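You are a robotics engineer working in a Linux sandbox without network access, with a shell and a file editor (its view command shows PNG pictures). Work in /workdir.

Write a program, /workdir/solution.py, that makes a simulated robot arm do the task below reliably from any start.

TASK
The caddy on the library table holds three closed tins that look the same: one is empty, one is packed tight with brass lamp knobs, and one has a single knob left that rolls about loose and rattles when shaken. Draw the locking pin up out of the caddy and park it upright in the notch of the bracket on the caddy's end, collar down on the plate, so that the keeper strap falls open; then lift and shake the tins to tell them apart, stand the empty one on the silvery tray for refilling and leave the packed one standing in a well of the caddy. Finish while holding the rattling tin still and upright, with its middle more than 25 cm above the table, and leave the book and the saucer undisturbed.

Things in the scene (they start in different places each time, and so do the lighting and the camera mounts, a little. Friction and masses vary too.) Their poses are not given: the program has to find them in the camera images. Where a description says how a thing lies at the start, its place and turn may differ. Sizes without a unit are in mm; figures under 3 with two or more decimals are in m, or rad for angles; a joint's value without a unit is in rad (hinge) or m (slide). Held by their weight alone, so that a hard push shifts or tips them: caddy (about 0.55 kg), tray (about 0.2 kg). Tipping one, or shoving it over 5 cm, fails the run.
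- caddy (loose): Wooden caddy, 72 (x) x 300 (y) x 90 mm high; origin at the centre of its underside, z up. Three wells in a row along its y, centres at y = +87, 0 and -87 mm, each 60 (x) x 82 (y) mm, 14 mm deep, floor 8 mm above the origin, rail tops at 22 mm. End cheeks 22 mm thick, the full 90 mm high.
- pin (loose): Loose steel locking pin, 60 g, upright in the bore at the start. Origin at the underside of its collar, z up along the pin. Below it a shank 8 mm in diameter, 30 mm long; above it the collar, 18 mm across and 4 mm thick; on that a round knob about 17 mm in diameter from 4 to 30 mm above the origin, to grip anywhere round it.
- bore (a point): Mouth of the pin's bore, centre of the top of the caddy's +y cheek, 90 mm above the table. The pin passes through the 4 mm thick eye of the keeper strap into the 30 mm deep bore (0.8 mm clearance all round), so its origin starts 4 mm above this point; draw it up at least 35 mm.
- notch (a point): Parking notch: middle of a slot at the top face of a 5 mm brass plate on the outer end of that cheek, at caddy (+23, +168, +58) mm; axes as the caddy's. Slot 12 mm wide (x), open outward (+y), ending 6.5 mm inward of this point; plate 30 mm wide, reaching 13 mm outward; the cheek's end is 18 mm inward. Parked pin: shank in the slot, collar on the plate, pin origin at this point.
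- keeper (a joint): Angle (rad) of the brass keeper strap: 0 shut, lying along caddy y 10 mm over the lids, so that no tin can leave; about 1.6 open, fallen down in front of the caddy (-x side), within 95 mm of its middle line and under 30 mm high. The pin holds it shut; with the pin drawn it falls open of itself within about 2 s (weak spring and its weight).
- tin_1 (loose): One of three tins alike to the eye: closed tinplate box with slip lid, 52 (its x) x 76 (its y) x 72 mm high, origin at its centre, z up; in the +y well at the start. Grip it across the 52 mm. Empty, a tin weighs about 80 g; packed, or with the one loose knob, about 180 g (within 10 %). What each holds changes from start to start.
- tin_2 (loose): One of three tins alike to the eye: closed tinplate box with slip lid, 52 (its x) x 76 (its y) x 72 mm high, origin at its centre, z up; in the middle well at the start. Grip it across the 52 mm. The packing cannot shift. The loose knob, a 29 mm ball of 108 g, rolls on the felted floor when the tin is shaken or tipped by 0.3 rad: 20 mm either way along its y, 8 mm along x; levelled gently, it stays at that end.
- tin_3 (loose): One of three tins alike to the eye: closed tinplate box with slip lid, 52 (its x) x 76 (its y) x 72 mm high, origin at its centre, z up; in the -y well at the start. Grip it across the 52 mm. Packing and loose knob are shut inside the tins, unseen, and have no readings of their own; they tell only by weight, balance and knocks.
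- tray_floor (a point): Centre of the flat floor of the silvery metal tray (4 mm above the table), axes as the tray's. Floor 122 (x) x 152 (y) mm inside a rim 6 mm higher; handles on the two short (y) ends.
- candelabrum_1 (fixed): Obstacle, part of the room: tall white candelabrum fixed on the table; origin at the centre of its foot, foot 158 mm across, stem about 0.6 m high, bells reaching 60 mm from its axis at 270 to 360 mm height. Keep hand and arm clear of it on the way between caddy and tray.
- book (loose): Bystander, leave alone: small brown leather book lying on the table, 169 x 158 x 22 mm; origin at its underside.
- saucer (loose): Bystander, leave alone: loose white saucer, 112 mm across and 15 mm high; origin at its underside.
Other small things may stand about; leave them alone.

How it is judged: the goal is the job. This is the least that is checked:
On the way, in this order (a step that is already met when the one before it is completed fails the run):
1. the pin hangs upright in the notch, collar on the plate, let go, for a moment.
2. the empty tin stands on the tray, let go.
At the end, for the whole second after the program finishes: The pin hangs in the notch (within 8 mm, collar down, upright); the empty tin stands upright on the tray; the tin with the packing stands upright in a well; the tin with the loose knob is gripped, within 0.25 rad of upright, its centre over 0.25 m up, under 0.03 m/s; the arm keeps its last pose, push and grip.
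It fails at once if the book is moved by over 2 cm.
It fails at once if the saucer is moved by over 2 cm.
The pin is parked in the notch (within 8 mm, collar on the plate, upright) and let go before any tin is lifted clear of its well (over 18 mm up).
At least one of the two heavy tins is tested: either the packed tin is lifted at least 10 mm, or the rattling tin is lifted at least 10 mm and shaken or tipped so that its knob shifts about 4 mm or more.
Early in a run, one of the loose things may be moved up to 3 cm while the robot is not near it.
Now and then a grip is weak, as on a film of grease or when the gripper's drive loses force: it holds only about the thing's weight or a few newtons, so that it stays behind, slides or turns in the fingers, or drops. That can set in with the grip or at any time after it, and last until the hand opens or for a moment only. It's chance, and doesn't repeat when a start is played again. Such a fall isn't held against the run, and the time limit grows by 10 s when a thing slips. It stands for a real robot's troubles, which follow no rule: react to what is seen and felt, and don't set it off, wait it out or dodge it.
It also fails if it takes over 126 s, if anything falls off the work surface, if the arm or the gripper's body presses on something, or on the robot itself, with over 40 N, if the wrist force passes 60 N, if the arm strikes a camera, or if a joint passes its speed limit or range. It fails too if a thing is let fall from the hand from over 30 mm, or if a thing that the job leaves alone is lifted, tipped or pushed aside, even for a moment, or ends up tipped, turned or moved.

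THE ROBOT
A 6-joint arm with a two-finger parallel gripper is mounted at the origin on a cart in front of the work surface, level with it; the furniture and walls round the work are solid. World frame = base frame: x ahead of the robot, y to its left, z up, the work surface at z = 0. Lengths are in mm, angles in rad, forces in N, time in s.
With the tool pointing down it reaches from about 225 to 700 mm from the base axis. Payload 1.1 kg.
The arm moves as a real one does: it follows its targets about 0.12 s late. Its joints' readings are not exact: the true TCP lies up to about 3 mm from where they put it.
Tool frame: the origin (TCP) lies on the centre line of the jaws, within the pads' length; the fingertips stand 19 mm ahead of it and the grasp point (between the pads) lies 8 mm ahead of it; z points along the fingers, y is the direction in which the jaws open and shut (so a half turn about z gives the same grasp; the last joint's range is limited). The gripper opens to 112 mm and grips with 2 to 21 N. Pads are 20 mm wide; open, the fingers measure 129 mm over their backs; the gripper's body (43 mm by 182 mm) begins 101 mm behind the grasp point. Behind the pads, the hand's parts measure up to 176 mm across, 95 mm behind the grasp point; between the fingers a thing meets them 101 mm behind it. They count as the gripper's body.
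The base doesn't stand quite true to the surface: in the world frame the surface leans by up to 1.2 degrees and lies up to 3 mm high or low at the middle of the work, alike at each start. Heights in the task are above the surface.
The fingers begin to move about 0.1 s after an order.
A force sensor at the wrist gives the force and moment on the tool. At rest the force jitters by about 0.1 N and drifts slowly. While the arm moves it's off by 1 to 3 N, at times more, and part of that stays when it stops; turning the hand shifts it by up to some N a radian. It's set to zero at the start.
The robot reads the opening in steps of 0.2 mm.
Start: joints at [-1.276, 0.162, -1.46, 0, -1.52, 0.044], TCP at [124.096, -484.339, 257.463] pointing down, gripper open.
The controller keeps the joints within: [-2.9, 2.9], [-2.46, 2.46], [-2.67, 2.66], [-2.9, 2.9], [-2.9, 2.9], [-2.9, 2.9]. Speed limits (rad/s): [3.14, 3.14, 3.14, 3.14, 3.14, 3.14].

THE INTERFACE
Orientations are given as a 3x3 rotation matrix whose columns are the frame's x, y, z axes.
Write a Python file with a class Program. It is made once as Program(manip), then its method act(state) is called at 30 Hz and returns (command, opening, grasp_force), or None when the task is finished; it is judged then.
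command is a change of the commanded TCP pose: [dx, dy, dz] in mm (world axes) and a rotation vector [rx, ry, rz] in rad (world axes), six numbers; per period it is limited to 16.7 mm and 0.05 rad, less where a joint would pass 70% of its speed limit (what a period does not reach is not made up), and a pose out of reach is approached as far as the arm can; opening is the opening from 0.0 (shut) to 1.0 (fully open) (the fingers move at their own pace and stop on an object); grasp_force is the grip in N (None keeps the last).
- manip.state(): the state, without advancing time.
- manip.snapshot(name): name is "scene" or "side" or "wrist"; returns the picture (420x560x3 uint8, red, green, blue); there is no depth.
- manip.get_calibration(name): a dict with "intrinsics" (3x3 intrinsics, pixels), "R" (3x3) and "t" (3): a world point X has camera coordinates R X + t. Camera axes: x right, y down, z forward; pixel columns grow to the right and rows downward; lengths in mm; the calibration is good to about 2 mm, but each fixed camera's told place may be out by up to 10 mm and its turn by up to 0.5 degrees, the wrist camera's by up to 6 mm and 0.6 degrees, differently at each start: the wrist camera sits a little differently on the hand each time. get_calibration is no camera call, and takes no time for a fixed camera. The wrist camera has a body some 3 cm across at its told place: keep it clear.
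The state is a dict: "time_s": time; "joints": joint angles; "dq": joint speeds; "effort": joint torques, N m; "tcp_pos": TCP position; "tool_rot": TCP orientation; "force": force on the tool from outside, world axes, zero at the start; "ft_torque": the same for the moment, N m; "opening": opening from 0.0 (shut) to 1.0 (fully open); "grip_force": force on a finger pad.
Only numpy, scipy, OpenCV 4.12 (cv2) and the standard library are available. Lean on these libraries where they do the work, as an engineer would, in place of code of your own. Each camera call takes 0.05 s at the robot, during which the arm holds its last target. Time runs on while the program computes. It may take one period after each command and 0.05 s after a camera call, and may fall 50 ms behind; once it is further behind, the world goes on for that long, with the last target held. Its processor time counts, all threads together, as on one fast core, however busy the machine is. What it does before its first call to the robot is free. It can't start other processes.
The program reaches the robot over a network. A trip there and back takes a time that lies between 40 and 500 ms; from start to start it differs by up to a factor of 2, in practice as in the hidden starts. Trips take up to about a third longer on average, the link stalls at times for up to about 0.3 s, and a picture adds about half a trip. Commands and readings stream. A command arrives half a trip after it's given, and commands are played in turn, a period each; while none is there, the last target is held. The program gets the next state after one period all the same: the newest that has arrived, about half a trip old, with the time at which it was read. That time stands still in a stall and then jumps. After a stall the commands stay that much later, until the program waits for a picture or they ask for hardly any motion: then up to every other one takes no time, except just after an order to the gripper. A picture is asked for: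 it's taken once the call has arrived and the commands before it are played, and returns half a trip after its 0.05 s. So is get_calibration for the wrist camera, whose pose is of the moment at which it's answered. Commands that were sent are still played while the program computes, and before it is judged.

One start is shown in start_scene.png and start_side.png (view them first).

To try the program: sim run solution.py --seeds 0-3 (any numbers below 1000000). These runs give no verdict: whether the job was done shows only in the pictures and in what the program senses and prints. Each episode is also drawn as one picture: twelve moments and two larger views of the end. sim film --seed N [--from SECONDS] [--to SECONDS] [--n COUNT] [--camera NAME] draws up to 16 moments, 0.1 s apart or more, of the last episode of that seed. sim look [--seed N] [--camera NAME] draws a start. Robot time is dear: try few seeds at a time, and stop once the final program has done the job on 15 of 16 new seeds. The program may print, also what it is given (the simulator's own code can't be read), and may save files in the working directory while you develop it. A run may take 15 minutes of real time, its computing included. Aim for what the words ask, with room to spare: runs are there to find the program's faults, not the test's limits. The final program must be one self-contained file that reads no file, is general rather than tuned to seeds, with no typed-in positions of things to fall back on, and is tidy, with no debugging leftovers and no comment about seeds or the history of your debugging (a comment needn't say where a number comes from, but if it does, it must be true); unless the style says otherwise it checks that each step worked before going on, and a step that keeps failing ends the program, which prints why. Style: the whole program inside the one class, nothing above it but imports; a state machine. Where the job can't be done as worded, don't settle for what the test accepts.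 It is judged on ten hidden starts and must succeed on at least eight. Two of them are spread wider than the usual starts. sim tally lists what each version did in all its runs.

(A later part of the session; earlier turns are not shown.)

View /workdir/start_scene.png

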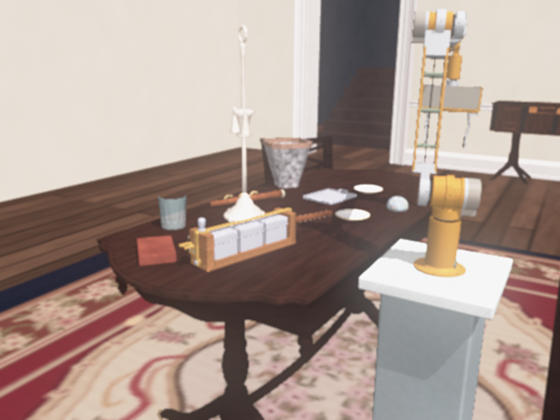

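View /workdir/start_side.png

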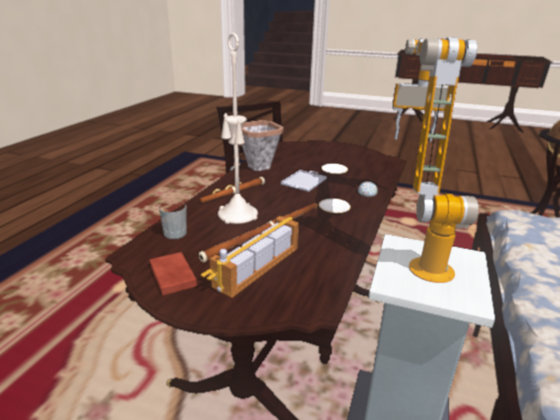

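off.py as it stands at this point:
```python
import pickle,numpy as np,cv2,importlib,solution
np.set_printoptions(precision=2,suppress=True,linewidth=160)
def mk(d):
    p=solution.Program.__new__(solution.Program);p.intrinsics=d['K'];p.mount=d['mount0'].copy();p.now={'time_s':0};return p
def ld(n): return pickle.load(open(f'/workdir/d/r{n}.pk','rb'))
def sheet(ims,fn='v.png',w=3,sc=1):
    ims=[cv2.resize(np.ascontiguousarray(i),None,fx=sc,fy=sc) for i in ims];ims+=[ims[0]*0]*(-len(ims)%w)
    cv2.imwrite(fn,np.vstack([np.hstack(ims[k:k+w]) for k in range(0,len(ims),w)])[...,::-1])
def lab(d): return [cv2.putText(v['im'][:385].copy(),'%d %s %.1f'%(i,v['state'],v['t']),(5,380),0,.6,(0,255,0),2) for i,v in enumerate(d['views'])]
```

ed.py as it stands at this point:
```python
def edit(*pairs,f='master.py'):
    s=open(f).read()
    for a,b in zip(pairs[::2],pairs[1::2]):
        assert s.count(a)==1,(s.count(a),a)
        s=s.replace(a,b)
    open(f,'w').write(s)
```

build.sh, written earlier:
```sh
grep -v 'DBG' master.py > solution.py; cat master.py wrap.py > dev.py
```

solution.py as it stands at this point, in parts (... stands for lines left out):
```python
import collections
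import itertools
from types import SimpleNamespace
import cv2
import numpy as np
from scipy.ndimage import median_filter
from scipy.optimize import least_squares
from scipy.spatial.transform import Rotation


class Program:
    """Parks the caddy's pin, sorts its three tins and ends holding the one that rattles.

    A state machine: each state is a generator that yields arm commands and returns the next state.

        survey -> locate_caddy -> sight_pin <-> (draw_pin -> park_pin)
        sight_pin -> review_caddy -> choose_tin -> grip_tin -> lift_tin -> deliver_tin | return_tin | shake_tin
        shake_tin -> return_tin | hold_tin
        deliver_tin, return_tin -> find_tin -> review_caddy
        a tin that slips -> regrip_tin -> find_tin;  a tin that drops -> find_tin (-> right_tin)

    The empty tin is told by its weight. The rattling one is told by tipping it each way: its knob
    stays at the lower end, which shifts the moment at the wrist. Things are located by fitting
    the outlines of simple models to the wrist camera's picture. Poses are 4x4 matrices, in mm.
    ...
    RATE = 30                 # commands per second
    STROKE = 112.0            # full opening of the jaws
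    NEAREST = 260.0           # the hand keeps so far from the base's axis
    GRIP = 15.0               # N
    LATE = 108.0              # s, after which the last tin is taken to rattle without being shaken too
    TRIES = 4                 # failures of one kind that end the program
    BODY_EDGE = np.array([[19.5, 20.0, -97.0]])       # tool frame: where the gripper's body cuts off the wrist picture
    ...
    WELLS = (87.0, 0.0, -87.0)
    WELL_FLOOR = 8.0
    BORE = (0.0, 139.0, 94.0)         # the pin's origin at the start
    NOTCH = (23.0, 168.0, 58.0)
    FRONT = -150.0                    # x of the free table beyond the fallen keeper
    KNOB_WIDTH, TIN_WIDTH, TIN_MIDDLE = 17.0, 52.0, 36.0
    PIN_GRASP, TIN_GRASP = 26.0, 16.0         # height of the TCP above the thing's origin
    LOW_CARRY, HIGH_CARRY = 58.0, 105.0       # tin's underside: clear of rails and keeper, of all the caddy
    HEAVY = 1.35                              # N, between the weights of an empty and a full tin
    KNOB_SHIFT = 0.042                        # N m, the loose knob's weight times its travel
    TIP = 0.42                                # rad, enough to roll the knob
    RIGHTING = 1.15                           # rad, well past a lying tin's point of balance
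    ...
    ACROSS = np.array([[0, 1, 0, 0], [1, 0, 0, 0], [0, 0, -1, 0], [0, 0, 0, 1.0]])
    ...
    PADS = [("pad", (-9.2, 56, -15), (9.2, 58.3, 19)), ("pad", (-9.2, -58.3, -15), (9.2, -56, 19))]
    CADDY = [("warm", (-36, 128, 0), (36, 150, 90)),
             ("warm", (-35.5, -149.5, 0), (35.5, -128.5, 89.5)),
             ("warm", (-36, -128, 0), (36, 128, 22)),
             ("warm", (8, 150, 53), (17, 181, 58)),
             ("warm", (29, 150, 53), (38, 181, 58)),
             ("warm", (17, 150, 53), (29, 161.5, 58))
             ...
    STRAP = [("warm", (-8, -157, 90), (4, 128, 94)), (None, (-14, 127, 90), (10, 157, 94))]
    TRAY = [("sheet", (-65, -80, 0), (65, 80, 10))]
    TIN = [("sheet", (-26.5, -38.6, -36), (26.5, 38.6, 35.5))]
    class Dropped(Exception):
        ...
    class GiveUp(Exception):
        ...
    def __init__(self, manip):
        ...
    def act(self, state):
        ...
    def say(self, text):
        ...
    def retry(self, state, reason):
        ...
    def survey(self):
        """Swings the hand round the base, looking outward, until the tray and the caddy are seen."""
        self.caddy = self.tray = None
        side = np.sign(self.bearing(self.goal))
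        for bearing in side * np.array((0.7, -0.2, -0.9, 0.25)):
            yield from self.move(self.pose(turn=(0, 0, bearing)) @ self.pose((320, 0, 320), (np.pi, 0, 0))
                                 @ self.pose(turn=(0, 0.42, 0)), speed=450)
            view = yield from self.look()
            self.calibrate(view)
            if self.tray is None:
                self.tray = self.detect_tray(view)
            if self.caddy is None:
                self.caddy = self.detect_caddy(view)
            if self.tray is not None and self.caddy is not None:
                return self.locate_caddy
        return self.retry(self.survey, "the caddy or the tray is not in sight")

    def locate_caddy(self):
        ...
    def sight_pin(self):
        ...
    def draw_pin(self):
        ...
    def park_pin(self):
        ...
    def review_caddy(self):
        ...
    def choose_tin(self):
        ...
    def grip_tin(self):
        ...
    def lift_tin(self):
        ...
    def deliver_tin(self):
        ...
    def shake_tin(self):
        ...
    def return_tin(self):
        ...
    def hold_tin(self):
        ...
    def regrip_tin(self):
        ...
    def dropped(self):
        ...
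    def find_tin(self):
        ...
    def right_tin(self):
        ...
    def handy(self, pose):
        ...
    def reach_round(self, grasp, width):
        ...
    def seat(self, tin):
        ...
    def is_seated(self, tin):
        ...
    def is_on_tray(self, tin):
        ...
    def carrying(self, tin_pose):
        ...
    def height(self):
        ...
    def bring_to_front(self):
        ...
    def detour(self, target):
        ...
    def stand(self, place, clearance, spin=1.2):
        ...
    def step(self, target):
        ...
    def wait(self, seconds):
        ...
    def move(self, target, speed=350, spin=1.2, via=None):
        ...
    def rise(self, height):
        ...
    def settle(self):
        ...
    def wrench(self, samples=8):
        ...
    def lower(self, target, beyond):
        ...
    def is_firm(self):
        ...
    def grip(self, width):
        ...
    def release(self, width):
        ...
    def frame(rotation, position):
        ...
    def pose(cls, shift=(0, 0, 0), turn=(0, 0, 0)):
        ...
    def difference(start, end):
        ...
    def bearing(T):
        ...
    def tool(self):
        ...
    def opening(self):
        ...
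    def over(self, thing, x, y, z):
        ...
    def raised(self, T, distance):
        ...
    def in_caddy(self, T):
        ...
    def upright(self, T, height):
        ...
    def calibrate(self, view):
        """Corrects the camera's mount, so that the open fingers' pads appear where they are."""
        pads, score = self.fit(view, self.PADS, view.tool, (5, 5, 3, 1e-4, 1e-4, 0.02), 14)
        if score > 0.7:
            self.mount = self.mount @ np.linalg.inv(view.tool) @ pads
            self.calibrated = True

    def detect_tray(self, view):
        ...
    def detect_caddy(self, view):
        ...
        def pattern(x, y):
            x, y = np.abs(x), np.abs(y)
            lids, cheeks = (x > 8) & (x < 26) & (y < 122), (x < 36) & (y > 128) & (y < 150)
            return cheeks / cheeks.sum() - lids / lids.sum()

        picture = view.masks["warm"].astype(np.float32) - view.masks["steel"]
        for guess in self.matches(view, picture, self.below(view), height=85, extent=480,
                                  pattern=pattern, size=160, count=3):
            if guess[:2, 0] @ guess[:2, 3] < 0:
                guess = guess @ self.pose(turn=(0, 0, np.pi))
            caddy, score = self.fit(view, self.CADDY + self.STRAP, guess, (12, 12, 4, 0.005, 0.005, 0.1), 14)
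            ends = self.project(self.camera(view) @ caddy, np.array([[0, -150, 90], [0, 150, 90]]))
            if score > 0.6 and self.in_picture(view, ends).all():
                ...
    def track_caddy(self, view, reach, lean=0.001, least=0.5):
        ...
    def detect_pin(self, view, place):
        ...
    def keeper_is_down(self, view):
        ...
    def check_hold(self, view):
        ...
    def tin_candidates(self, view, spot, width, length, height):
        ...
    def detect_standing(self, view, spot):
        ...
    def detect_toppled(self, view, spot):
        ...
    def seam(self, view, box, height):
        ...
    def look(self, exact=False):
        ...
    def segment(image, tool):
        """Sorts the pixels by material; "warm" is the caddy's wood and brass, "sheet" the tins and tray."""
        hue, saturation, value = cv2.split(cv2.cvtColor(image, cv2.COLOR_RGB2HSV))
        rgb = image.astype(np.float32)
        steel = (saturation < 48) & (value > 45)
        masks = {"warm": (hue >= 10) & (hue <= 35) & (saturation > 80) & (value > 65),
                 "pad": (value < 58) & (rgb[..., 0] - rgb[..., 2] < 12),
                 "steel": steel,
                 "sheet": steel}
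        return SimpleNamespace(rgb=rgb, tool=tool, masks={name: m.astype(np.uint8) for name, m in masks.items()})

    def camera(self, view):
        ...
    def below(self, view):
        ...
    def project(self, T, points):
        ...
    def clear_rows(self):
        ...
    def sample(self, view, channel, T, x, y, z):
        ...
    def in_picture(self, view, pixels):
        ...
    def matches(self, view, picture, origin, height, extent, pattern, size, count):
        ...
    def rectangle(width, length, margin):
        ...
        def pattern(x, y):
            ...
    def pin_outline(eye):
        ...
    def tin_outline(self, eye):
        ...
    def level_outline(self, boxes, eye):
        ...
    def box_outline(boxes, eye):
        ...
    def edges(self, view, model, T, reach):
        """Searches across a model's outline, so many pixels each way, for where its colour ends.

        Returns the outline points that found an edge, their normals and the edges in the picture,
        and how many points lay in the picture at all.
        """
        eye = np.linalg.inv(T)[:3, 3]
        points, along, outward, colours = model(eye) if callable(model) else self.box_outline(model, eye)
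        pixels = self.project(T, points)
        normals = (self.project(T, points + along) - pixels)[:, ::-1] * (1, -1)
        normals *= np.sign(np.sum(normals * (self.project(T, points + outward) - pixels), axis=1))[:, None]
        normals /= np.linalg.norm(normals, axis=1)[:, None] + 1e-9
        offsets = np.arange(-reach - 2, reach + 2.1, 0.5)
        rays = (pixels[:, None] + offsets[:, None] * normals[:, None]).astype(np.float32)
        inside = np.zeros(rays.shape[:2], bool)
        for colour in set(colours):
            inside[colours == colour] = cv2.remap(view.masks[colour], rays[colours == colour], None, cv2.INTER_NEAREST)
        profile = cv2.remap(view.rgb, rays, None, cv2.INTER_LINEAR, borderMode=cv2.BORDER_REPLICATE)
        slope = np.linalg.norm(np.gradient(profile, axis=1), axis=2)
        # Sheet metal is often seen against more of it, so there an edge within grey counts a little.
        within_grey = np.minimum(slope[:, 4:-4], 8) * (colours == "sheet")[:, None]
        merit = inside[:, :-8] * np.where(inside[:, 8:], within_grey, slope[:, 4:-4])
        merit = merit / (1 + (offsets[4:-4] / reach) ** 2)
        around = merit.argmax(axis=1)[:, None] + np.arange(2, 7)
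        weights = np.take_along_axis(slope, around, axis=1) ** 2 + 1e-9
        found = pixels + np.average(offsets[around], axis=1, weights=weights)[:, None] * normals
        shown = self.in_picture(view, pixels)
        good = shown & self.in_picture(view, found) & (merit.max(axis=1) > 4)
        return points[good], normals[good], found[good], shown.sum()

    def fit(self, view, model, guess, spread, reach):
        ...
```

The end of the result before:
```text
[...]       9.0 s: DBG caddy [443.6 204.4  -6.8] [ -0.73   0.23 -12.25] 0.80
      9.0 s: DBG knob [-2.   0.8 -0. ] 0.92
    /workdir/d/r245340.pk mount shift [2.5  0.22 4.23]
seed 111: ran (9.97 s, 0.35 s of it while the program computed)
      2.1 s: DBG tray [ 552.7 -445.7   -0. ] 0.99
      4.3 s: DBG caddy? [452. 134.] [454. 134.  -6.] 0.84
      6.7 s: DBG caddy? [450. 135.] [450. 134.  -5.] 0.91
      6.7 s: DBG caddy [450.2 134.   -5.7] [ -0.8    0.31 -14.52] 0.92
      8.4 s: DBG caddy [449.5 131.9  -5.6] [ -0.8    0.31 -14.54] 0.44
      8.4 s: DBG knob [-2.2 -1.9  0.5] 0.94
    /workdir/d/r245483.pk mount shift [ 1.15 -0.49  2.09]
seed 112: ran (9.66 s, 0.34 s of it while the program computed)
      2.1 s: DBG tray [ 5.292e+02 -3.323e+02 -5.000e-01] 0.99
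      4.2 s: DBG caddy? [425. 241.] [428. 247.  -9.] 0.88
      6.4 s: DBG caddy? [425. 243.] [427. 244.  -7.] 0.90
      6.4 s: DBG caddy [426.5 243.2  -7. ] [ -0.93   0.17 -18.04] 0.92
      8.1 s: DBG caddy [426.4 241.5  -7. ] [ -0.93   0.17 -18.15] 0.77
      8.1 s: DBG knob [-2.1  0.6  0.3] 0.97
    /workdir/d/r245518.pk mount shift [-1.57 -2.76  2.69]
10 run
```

```bash
cd /workdir; cat > sh.py <<'E'
from off import *
import sys
ims=[]
for n,i in ((245118,2),(245118,3),(245119,3),(245483,3),(245294,3)):
  d=ld(n);p=mk(d);v=d['views'][i];p.mount=v['mount'];w=p.segment(v['im'],v['tool']);p.caddy=v['caddy']
  T,s=p.fit(w,p.CADDY,p.caddy,(8,8,2,.001,.001,.04),8);C=p.camera(w)@T;pts,nn,f,_=p.edges(w,p.CADDY,C,2)
  im=cv2.resize(v['im'],None,fx=2,fy=2)
  for q in p.project(C,p.box_outline(p.CADDY,np.linalg.inv(C)[:3,3])[0]): cv2.circle(im,tuple((q*2+.5).round().astype(int)),1,(255,0,255),-1)
  for q in f: cv2.circle(im,tuple((q*2+.5).round().astype(int)),1,(0,255,0),-1)
  m=w.masks;ims+=[im[:740,360:720],cv2.resize(np.dstack([m['warm'],m['pad'],m['steel']])*255,None,fx=2,fy=2)[:740,360:720]]
sheet(ims,w=5)
E
python3 sh.py
```

View /workdir/v.png

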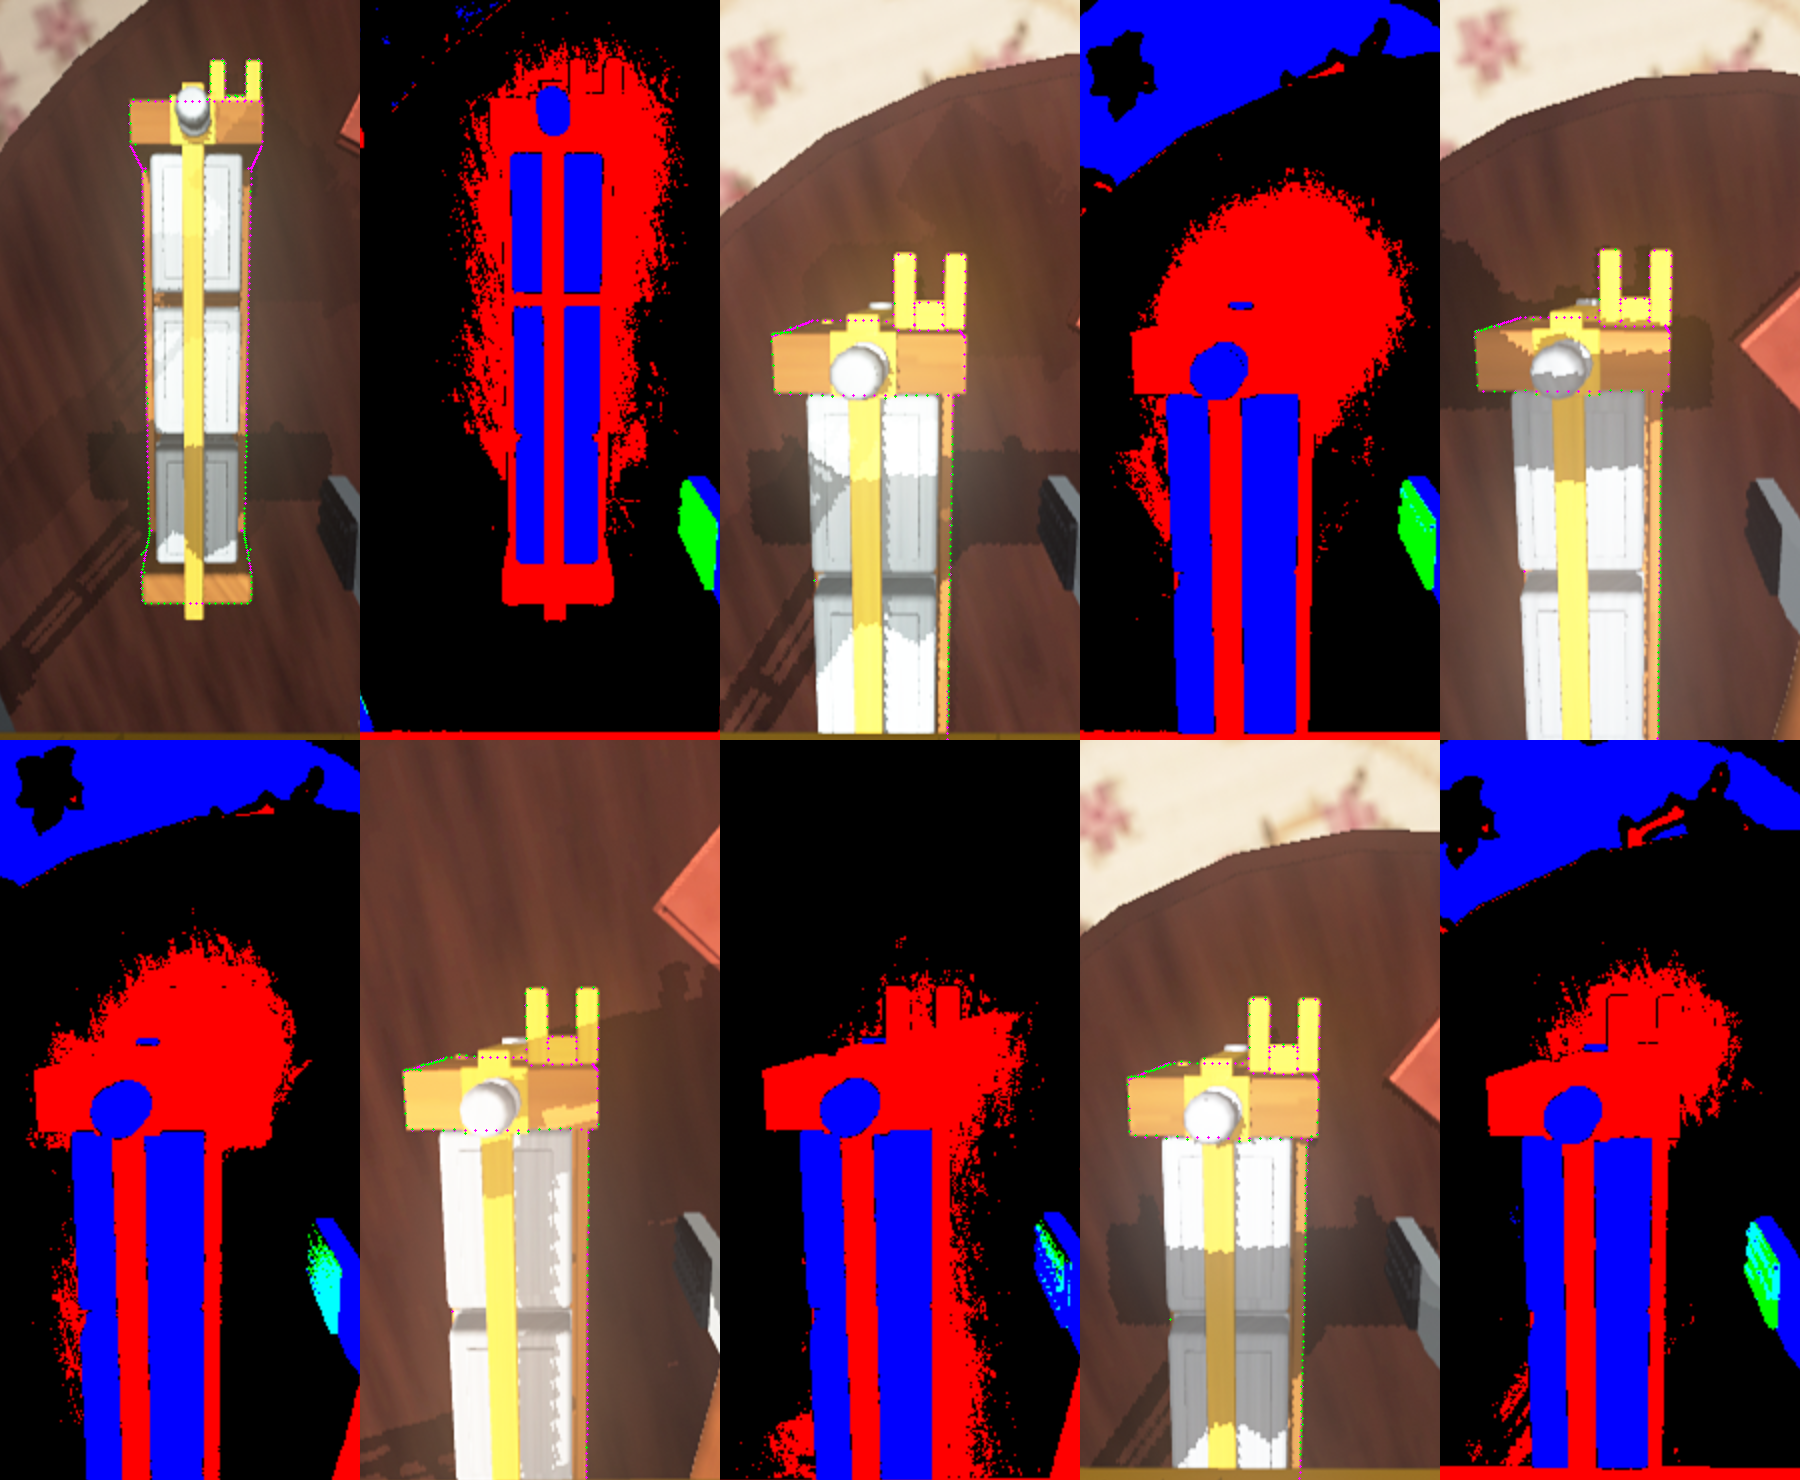

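```bash
cd /workdir; cat > ev.py <<'E'
from off import *
import glob,collections
S=collections.defaultdict(list)
for f in sorted(glob.glob('d/r*.pk')):
  n=int(f[3:-3])
  if n in(223276,237391): continue
  d=ld(n);p=mk(d);out=[];p.say=lambda s:out.append(s[4:]);p.tins=[];p.tin=None;p.now['grip_force']=15;seen=set()
  sc=[];f0=type(p).fit;p.fit=lambda *a,**k:(sc.append(f0(p,*a,**k)),sc[-1])[1]
  for i,v in enumerate(d['views']):
    w=p.segment(v['im'],v['tool']);st=v['state'];p.caddy=v['caddy']
    if st in('survey','locate_caddy'):
        p.calibrate(w);S['pads'].append((sc[-1][1],n,i));m=p.mount
        if st=='locate_caddy':
            S['mount'].append((-np.abs(np.linalg.inv(m)-np.linalg.inv(v['mount'])).max(),n,i))
            c=p.detect_caddy(w);S['detect'].append((sc[-1][1] if c is not None else 0,n,i))
            if c is not None:p.caddy=c
            p.track_caddy(w,8,.012);S['locate'].append((sc[-1][1],n,i))
        continue
    p.mount=v['mount']
    if st=='sight_pin':
        p.track_caddy(w,8);S['sight'].append((sc[-1][1],n,i));a=p.detect_pin(w,p.NOTCH);s1=sc[-1][1];b=p.detect_pin(w,p.BORE);S['pin'].append((max(s1,sc[-1][1]),n,i));S['nopin'].append((-min(s1,sc[-1][1]),n,i))
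        if a is None: S['bore_y'].append((-abs(b[1]-.5),n,i));S['bore_x'].append((-abs(b[0]+2),n,i))
        S['keeper'].append((float(p.keeper_is_down(w)==(a is not None)),n,i))
    if st=='park_pin': c=p.caddy;p.track_caddy(w,4,least=.2);S['park'].append((sc[-1][1],n,i));S['parkshift'].append((-abs(((np.linalg.inv(c)@p.caddy)@[23,168,58,1])[0]-23),n,i))
    if st=='review_caddy': p.track_caddy(w,12);S['review'].append((sc[-1][1],n,i))
    if abs(v['opening']-52)<3: sc.clear();p.check_hold(w);S['hold'].append((max(x[1] for x in sc),n,i))
for k,v in S.items(): v.sort();print(k,len(v),'median %.2f'%v[len(v)//2][0],[(round(float(a),2),n,i) for a,n,i in v[:4]])
E
python3 ev.py; python3 - <<'E'
from ed import edit
edit('''        masks = {"warm": (hue >= 10) & (hue <= 35) & (saturation > 80) & (value > 65),
                 "pad": (value < 58) & (rgb[..., 0] - rgb[..., 2] < 12),''','''        warmth = rgb[..., 0] - rgb[..., 2]
        # Bright brass throws a glow over the table; the caddy itself is warmer than its surroundings.
        stands_out = cv2.morphologyEx(np.maximum(warmth, 40), cv2.MORPH_TOPHAT, np.ones((51, 51))) > 14
        masks = {"warm": (hue >= 10) & (hue <= 35) & (saturation > 80) & stands_out,
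                 "pad": (value < 75) & (warmth < 15),''',
'''        slope = np.linalg.norm(np.gradient(profile, axis=1), axis=2)
        # Sheet metal is often seen against more of it, so there an edge within grey counts a little.
        within_grey = np.minimum(slope[:, 4:-4], 8) * (colours == "sheet")[:, None]
        merit = inside[:, :-8] * np.where(inside[:, 8:], within_grey, slope[:, 4:-4])
        merit = merit / (1 + (offsets[4:-4] / reach) ** 2)
''','''        gradient = np.gradient(profile, axis=1)
        slope = np.linalg.norm(gradient, axis=2)
        # Where the background has the same colour, a step in brightness the expected way counts a little.
        brighter, colour = gradient[:, 4:-4].sum(axis=2) > 0, colours[:, None]
        expected = (colour == "sheet") | (colour == "pad") & brighter | (colour == "warm") & ~brighter
        merit = np.where(inside[:, 8:], np.minimum(slope[:, 4:-4], 8) * expected, slope[:, 4:-4])
        merit = merit * inside[:, :-8] / (1 + (offsets[4:-4] / reach) ** 2)
''')
E
sh build.sh; echo; python3 ev.py; python3 sh.py
```

View /workdir/v.png

```text
pads 67 median 1.00 [(0.62, 241082, 2), (0.69, 245130, 2), (0.73, 245119, 0), (0.83, 229495, 3)]
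mount 21 median -0.08 [(-0.19, 245483, 2), (-0.14, 239257, 3), (-0.14, 245340, 2), (-0.12, 245119, 2)]
detect 21 median 0.90 [(0.0, 245118, 2), (0.82, 231700, 2), (0.86, 245294, 2), (0.86, 237419, 2)]
locate 21 median 0.91 [(0.4, 245118, 2), (0.78, 231700, 2), (0.84, 237419, 2), (0.85, 245294, 2)]
sight 33 median 0.78 [(0.44, 245118, 3), (0.44, 245119, 3), (0.44, 245483, 3), (0.52, 241082, 4)]
pin 33 median 0.94 [(0.89, 231758, 3), (0.92, 231787, 3), (0.92, 245294, 3), (0.92, 245328, 3)]
nopin 33 median -0.00 [(-0.0, 229495, 4), (-0.0, 229495, 6), (-0.0, 229690, 3), (-0.0, 229690, 5)]
bore_y 22 median -0.27 [(-3.48, 245118, 3), (-2.41, 245483, 3), (-1.93, 245119, 3), (-0.55, 245294, 3)]
bore_x 22 median -0.17 [(-1.36, 245118, 3), (-0.71, 245119, 3), (-0.41, 231661, 3), (-0.35, 245125, 3)]
keeper 33 median 1.00 [(1.0, 229495, 4), (1.0, 229495, 6), (1.0, 229690, 3), (1.0, 229690, 5)]
park 10 median 0.34 [(0.27, 239257, 5), (0.31, 231758, 4), (0.32, 241082, 5), (0.32, 229690, 4)]
parkshift 10 median -0.08 [(-1.1, 229690, 4), (-0.46, 231758, 4), (-0.35, 229495, 5), (-0.21, 235166, 4)]
hold 82 median 1.00 [(0.64, 235166, 7), (0.88, 229495, 12), (0.91, 229690, 14), (0.94, 239257, 10)]
review 21 median 0.86 [(0.77, 231700, 6), (0.79, 237419, 6), (0.8, 237419, 20), (0.81, 239257, 7)]

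pads 67 median 1.00 [(0.9, 241082, 2), (0.94, 245294, 0), (0.94, 245294, 2), (0.94, 245483, 1)]
mount 21 median -0.08 [(-0.19, 245483, 2), (-0.14, 239257, 3), (-0.14, 245340, 2), (-0.12, 245119, 2)]
detect 21 median 0.91 [(0.83, 231700, 2), (0.83, 245294, 2), (0.83, 237419, 2), (0.83, 241082, 3)]
locate 21 median 0.84 [(0.72, 245294, 2), (0.72, 231700, 2), (0.73, 237419, 2), (0.73, 241082, 3)]
sight 33 median 0.92 [(0.85, 241082, 4), (0.88, 245118, 3), (0.89, 237419, 3), (0.89, 231700, 3)]
pin 33 median 0.94 [(0.86, 231758, 3), (0.92, 239257, 4), (0.92, 245294, 3), (0.92, 245328, 3)]
nopin 33 median -0.00 [(-0.0, 229495, 4), (-0.0, 229495, 6), (-0.0, 229690, 3), (-0.0, 229690, 5)]
bore_y 22 median -0.21 [(-0.47, 231787, 3), (-0.47, 245119, 3), (-0.43, 241794, 4), (-0.42, 231758, 3)]
bore_x 22 median -0.12 [(-0.42, 231661, 3), (-0.31, 245125, 3), (-0.31, 237419, 4), (-0.23, 245118, 3)]
keeper 33 median 1.00 [(1.0, 229495, 4), (1.0, 229495, 6), (1.0, 229690, 3), (1.0, 229690, 5)]
park 10 median 0.42 [(0.37, 239257, 5), (0.38, 231700, 4), (0.39, 231758, 4), (0.41, 229690, 4)]
parkshift 10 median -0.15 [(-1.1, 229690, 4), (-0.44, 231758, 4), (-0.41, 229495, 5), (-0.2, 235166, 4)]
hold 82 median 1.00 [(0.64, 235166, 7), (0.88, 229495, 12), (0.91, 229690, 14), (0.94, 239257, 10)]
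review 21 median 0.82 [(0.71, 237419, 20), (0.72, 231787, 6), (0.72, 237419, 6), (0.72, 237419, 12)]
```

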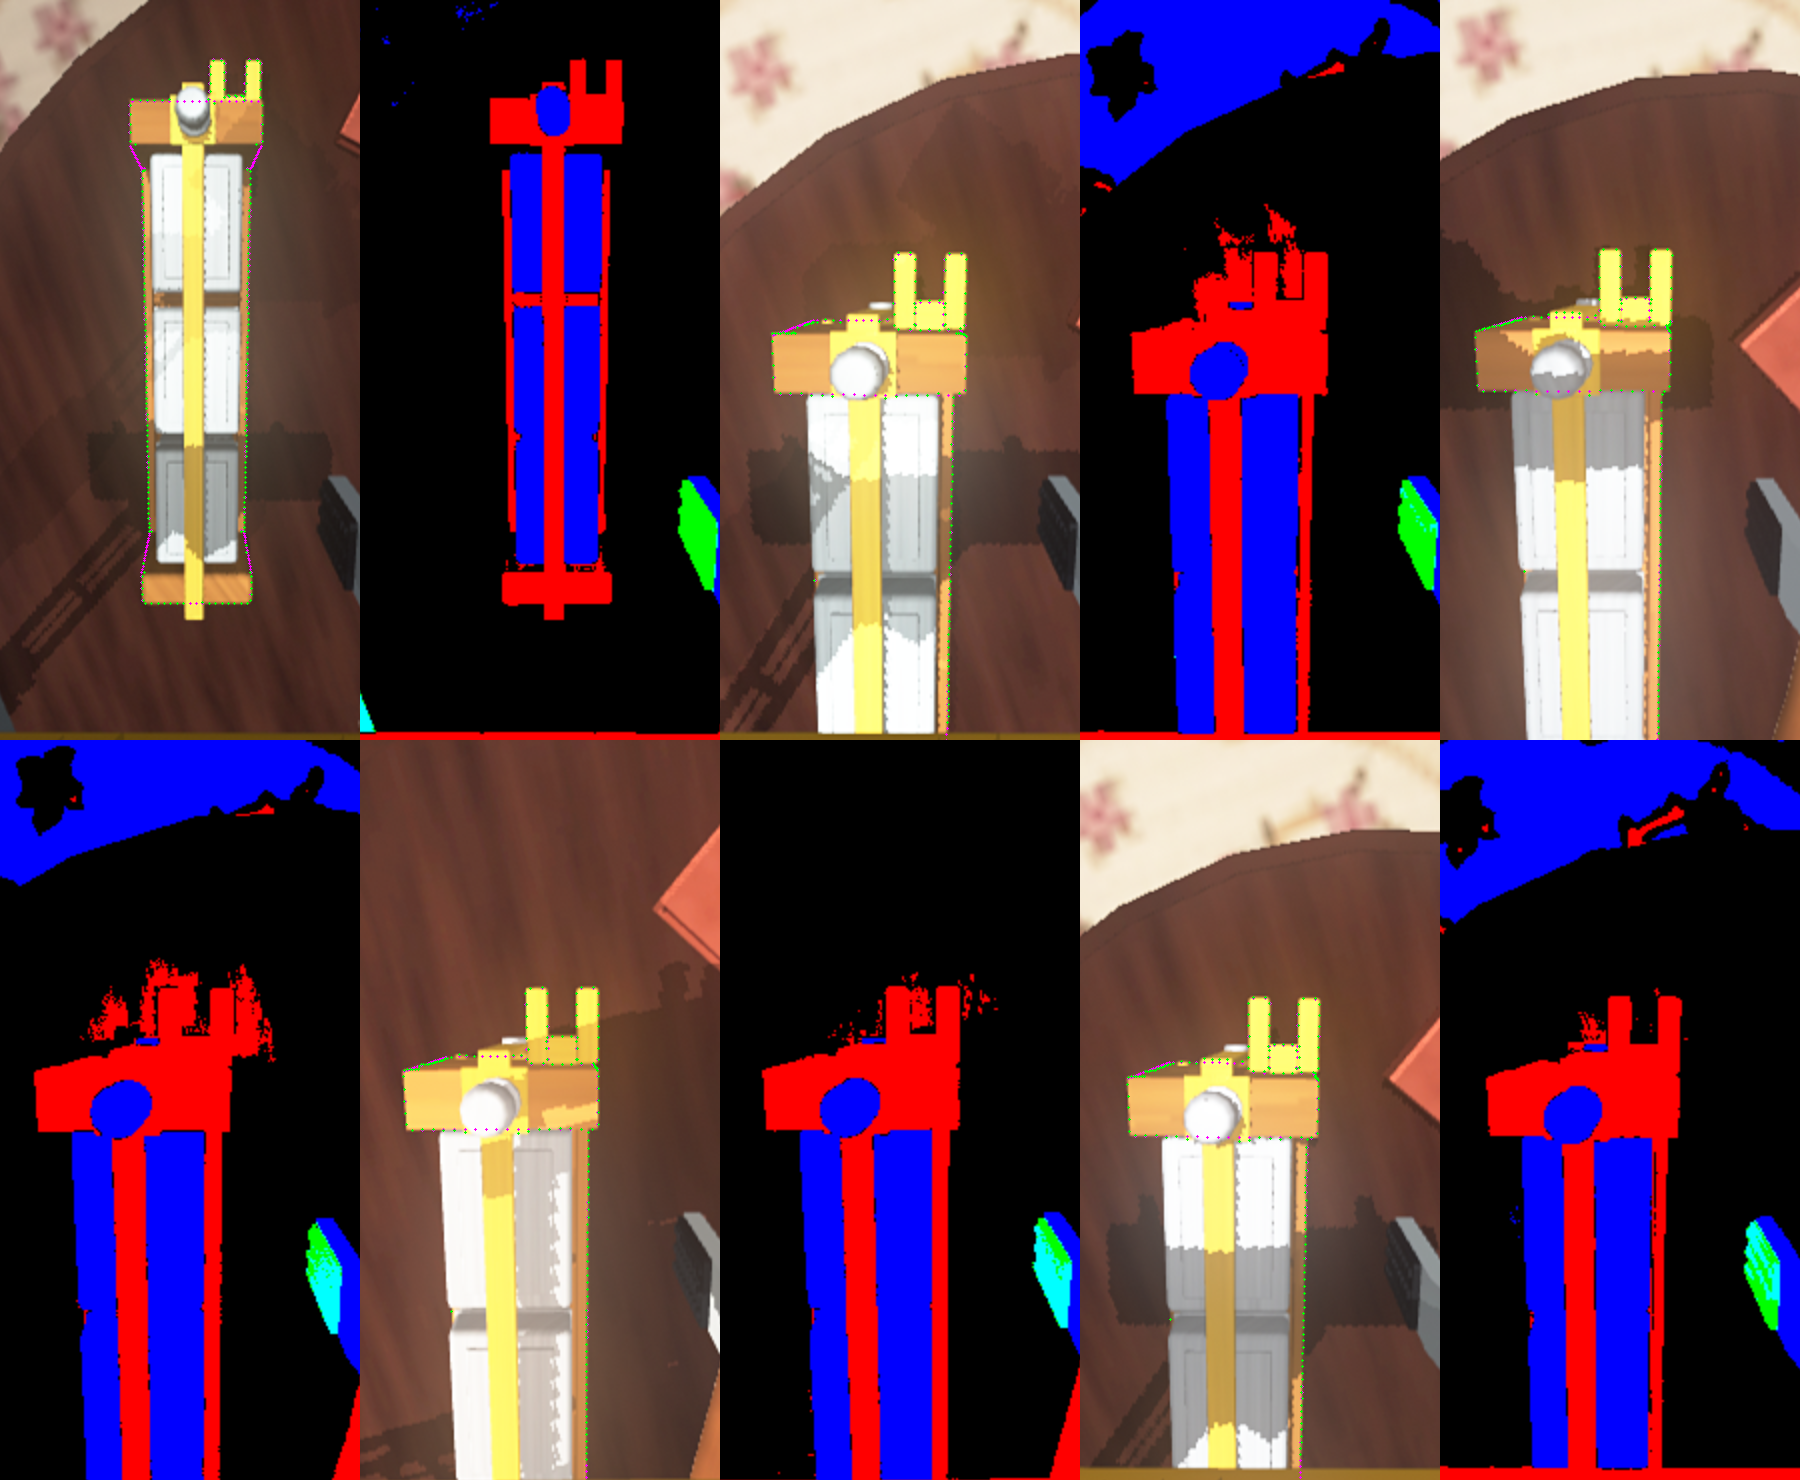

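```bash
cd /workdir; sed -i 's/np.maximum(warmth, 40)/np.maximum(warmth, 30)/' master.py; sh build.sh
sed -i "s/w=p.segment(v\['im'\],v\['tool'\]);st/w=p.segment((v['im']*G).clip(0,255).astype(np.uint8),v['tool']);st/; s/^S=coll/import sys;G=np.array(eval(sys.argv[1]))\nS=coll/" ev.py
sed -i "s/^        if st=='locate_caddy':/        if st=='survey' and d['views'][i+1]['state']!='survey': c=p.detect_caddy(w);S['survey'].append((sc[-1][1] if c is not None else 0,n,i))\n        if i==0 and n>245000: c=p.detect_tray(w);S['tray'].append((sc[-1][1] if c is not None else 0,n,i))\n&/" ev.py
sed -i "s/^for k,v in S.items.*/print(G,' '.join('%s %.2f\/%.2f'%(k,sorted(v)[0][0],sorted(v)[1][0]) for k,v in S.items()))/; s/S\['bore_y'\].append((-abs(b\[1\]-.5),n,i))/b=np.full(3,99) if b is None else b;&/" ev.py
for g in "[1,1,1]" "[.7,.7,.7]" "[1.25,1.25,1.25]" "[1.06,1,.92]" "[.94,1,1.08]" "[1.04,.96,1.04]" "[.96,1.04,.96]"; do OMP_NUM_THREADS=1 python3 ev.py $g & done; wait
```

```text
[0.96 1.04 0.96] pads 0.90/0.94 survey 0.75/0.78 mount -0.19/-0.14 detect 0.85/0.86 locate 0.74/0.78 sight 0.85/0.87 pin 0.86/0.92 nopin -0.00/-0.00 bore_y -0.46/-0.46 bore_x -0.40/-0.37 keeper 0.00/0.00 park 0.38/0.38 parkshift -1.10/-0.41 hold 0.64/0.86 review 0.74/0.77 tray 0.99/0.99
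[1 1 1] pads 0.90/0.94 survey 0.77/0.78 mount -0.19/-0.14 detect 0.87/0.88 locate 0.79/0.80 sight 0.85/0.88 pin 0.86/0.92 nopin -0.00/-0.00 bore_y -0.47/-0.44 bore_x -0.41/-0.31 keeper 1.00/1.00 park 0.38/0.38 parkshift -1.10/-0.41 hold 0.64/0.88 review 0.75/0.79 tray 0.99/0.99
[1.25 1.25 1.25] pads 0.67/0.71 survey 0.83/0.88 mount -0.15/-0.14 detect 0.91/0.91 locate 0.84/0.85 sight 0.84/0.87 pin 0.86/0.89 nopin -0.00/-0.00 bore_y -0.43/-0.39 bore_x -0.40/-0.35 keeper 1.00/1.00 park 0.39/0.40 parkshift -1.07/-0.44 hold 0.64/0.80 review 0.80/0.80 tray 0.97/0.97
[1.06 1.   0.92] pads 0.60/0.62 survey 0.81/0.85 mount -0.22/-0.15 detect 0.88/0.90 locate 0.80/0.84 sight 0.87/0.88 pin 0.86/0.86 nopin -0.00/-0.00 bore_y -0.49/-0.49 bore_x -0.43/-0.37 keeper 1.00/1.00 park 0.37/0.37 parkshift -1.06/-0.42 hold 0.66/0.86 review 0.81/0.82 tray 0.00/0.95
[0.7 0.7 0.7] pads 0.85/0.90 survey 0.00/0.63 mount -0.13/-0.12 detect 0.80/0.83 locate 0.68/0.72 sight 0.82/0.82 pin 0.89/0.92 nopin -0.00/-0.00 bore_y -0.47/-0.43 bore_x -0.42/-0.39 keeper 1.00/1.00 park 0.30/0.32 parkshift -1.09/-0.47 hold 0.62/0.86 review 0.67/0.69 tray 0.89/0.98
[1.04 0.96 1.04] pads 0.90/0.94 survey 0.71/0.73 mount -0.18/-0.14 detect 0.89/0.89 locate 0.80/0.81 sight 0.77/0.84 pin 0.89/0.92 nopin -0.00/-0.00 bore_y -0.48/-0.43 bore_x -0.40/-0.35 keeper 1.00/1.00 park 0.38/0.38 parkshift -1.10/-0.44 hold 0.64/0.86 review 0.68/0.73 tray 0.00/0.98
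[0.94 1.   1.08] pads 0.92/0.94 survey 0.61/0.66 mount -0.21/-0.15 detect 0.82/0.83 locate 0.71/0.73 sight 0.84/0.85 pin 0.81/0.83 nopin -0.00/-0.00 bore_y -0.49/-0.44 bore_x -0.44/-0.38 keeper 1.00/1.00 park 0.37/0.38 parkshift -1.10/-0.45 hold 0.31/0.42 review 0.72/0.72 tray 0.00/0.00
```

```bash
cd /workdir; python3 - <<'E'
from ed import edit
edit('(saturation < 48) & (value > 45)','(saturation < 64) & (value > 45)','if score > 0.6 and self.in_picture(view, ends)','if score > 0.5 and self.in_picture(view, ends)','if score > 0.7:\n            self.mount','if score > 0.6:\n            self.mount')
E
sh build.sh; sed -i "s/S\['keeper'\].append((float(p.keeper_is_down(w)==(a is not None)),n,i))/S['keeper%d'%(a is not None)].append((float(p.keeper_is_down(w)==(a is not None)),n,i))/" ev.py
sed -i "s/^    if st=='review_caddy'/    if st=='find_tin' and v['tin'] and n not in(235166,237419,239257,241082,241794): sc.clear();r=p.detect_standing(w,p.upright(v['tool']@p.ACROSS@p.pose((20,30,0)),0));S['find'].append((sc[0][1] if r is not None and np.linalg.norm(r[:3,3]-v['tin']['pose'][:3,3])<14 else 0,n,i))\n&/" ev.py
for g in "[1,1,1]" "[.7,.7,.7]" "[1.25,1.25,1.25]" "[1.06,1,.92]" "[.94,1,1.08]" "[1.04,.96,1.04]" "[.96,1.04,.96]"; do OMP_NUM_THREADS=1 python3 ev.py $g & done; wait
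```

```text
[1 1 1] pads 0.90/0.94 survey 0.77/0.78 mount -0.19/-0.14 detect 0.87/0.88 locate 0.79/0.80 sight 0.85/0.88 pin 0.89/0.92 nopin -0.00/-0.00 bore_y -0.49/-0.44 bore_x -0.34/-0.31 keeper0 1.00/1.00 park 0.38/0.38 parkshift -1.10/-0.41 keeper1 1.00/1.00 hold 0.64/0.88 find 0.00/0.86 review 0.75/0.79 tray 0.99/0.99
[0.7 0.7 0.7] pads 0.85/0.90 survey 0.57/0.63 mount -0.13/-0.12 detect 0.80/0.83 locate 0.68/0.72 sight 0.82/0.82 pin 0.86/0.89 nopin -0.00/-0.00 bore_y -0.47/-0.43 bore_x -0.38/-0.33 keeper0 1.00/1.00 park 0.30/0.32 parkshift -1.09/-0.47 keeper1 1.00/1.00 hold 0.62/0.81 find 0.00/0.67 review 0.67/0.69 tray 0.89/0.99
[1.06 1.   0.92] pads 0.60/0.62 survey 0.81/0.85 mount -0.22/-0.15 detect 0.88/0.90 locate 0.80/0.84 sight 0.87/0.88 pin 0.86/0.89 nopin -0.00/-0.00 bore_y -0.50/-0.49 bore_x -0.43/-0.37 keeper0 1.00/1.00 park 0.37/0.37 parkshift -1.06/-0.42 keeper1 1.00/1.00 hold 0.64/0.86 find 0.00/0.83 review 0.81/0.82 tray 0.83/0.97
[0.94 1.   1.08] pads 0.92/0.94 survey 0.61/0.66 mount -0.21/-0.15 detect 0.82/0.83 locate 0.71/0.73 sight 0.84/0.85 pin 0.86/0.89 nopin -0.00/-0.00 bore_y -0.49/-0.43 bore_x -0.43/-0.35 keeper0 1.00/1.00 park 0.37/0.38 parkshift -1.10/-0.45 keeper1 1.00/1.00 hold 0.66/0.86 find 0.00/0.88 review 0.72/0.72 tray 0.00/0.00
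[1.25 1.25 1.25] pads 0.67/0.71 survey 0.83/0.88 mount -0.15/-0.14 detect 0.91/0.91 locate 0.84/0.85 sight 0.84/0.87 pin 0.86/0.89 nopin -0.00/-0.00 bore_y -0.43/-0.40 bore_x -0.40/-0.29 keeper0 1.00/1.00 park 0.39/0.40 parkshift -1.07/-0.44 keeper1 1.00/1.00 hold 0.64/0.81 find 0.00/0.77 review 0.80/0.80 tray 0.98/0.98
[1.04 0.96 1.04] pads 0.90/0.94 survey 0.71/0.73 mount -0.18/-0.14 detect 0.89/0.89 locate 0.80/0.81 sight 0.77/0.84 pin 0.89/0.92 nopin -0.00/-0.00 bore_y -0.49/-0.43 bore_x -0.37/-0.30 keeper0 1.00/1.00 park 0.38/0.38 parkshift -1.10/-0.44 keeper1 1.00/1.00 hold 0.64/0.86 find 0.00/0.84 review 0.68/0.73 tray 0.98/0.99
[0.96 1.04 0.96] pads 0.90/0.94 survey 0.75/0.78 mount -0.19/-0.14 detect 0.85/0.86 locate 0.74/0.78 sight 0.85/0.87 pin 0.89/0.92 nopin -0.00/-0.00 bore_y -0.47/-0.46 bore_x -0.42/-0.39 keeper0 0.00/0.00 park 0.38/0.38 parkshift -1.10/-0.41 keeper1 1.00/1.00 hold 0.64/0.86 find 0.00/0.86 review 0.74/0.77 tray 0.99/0.99
```

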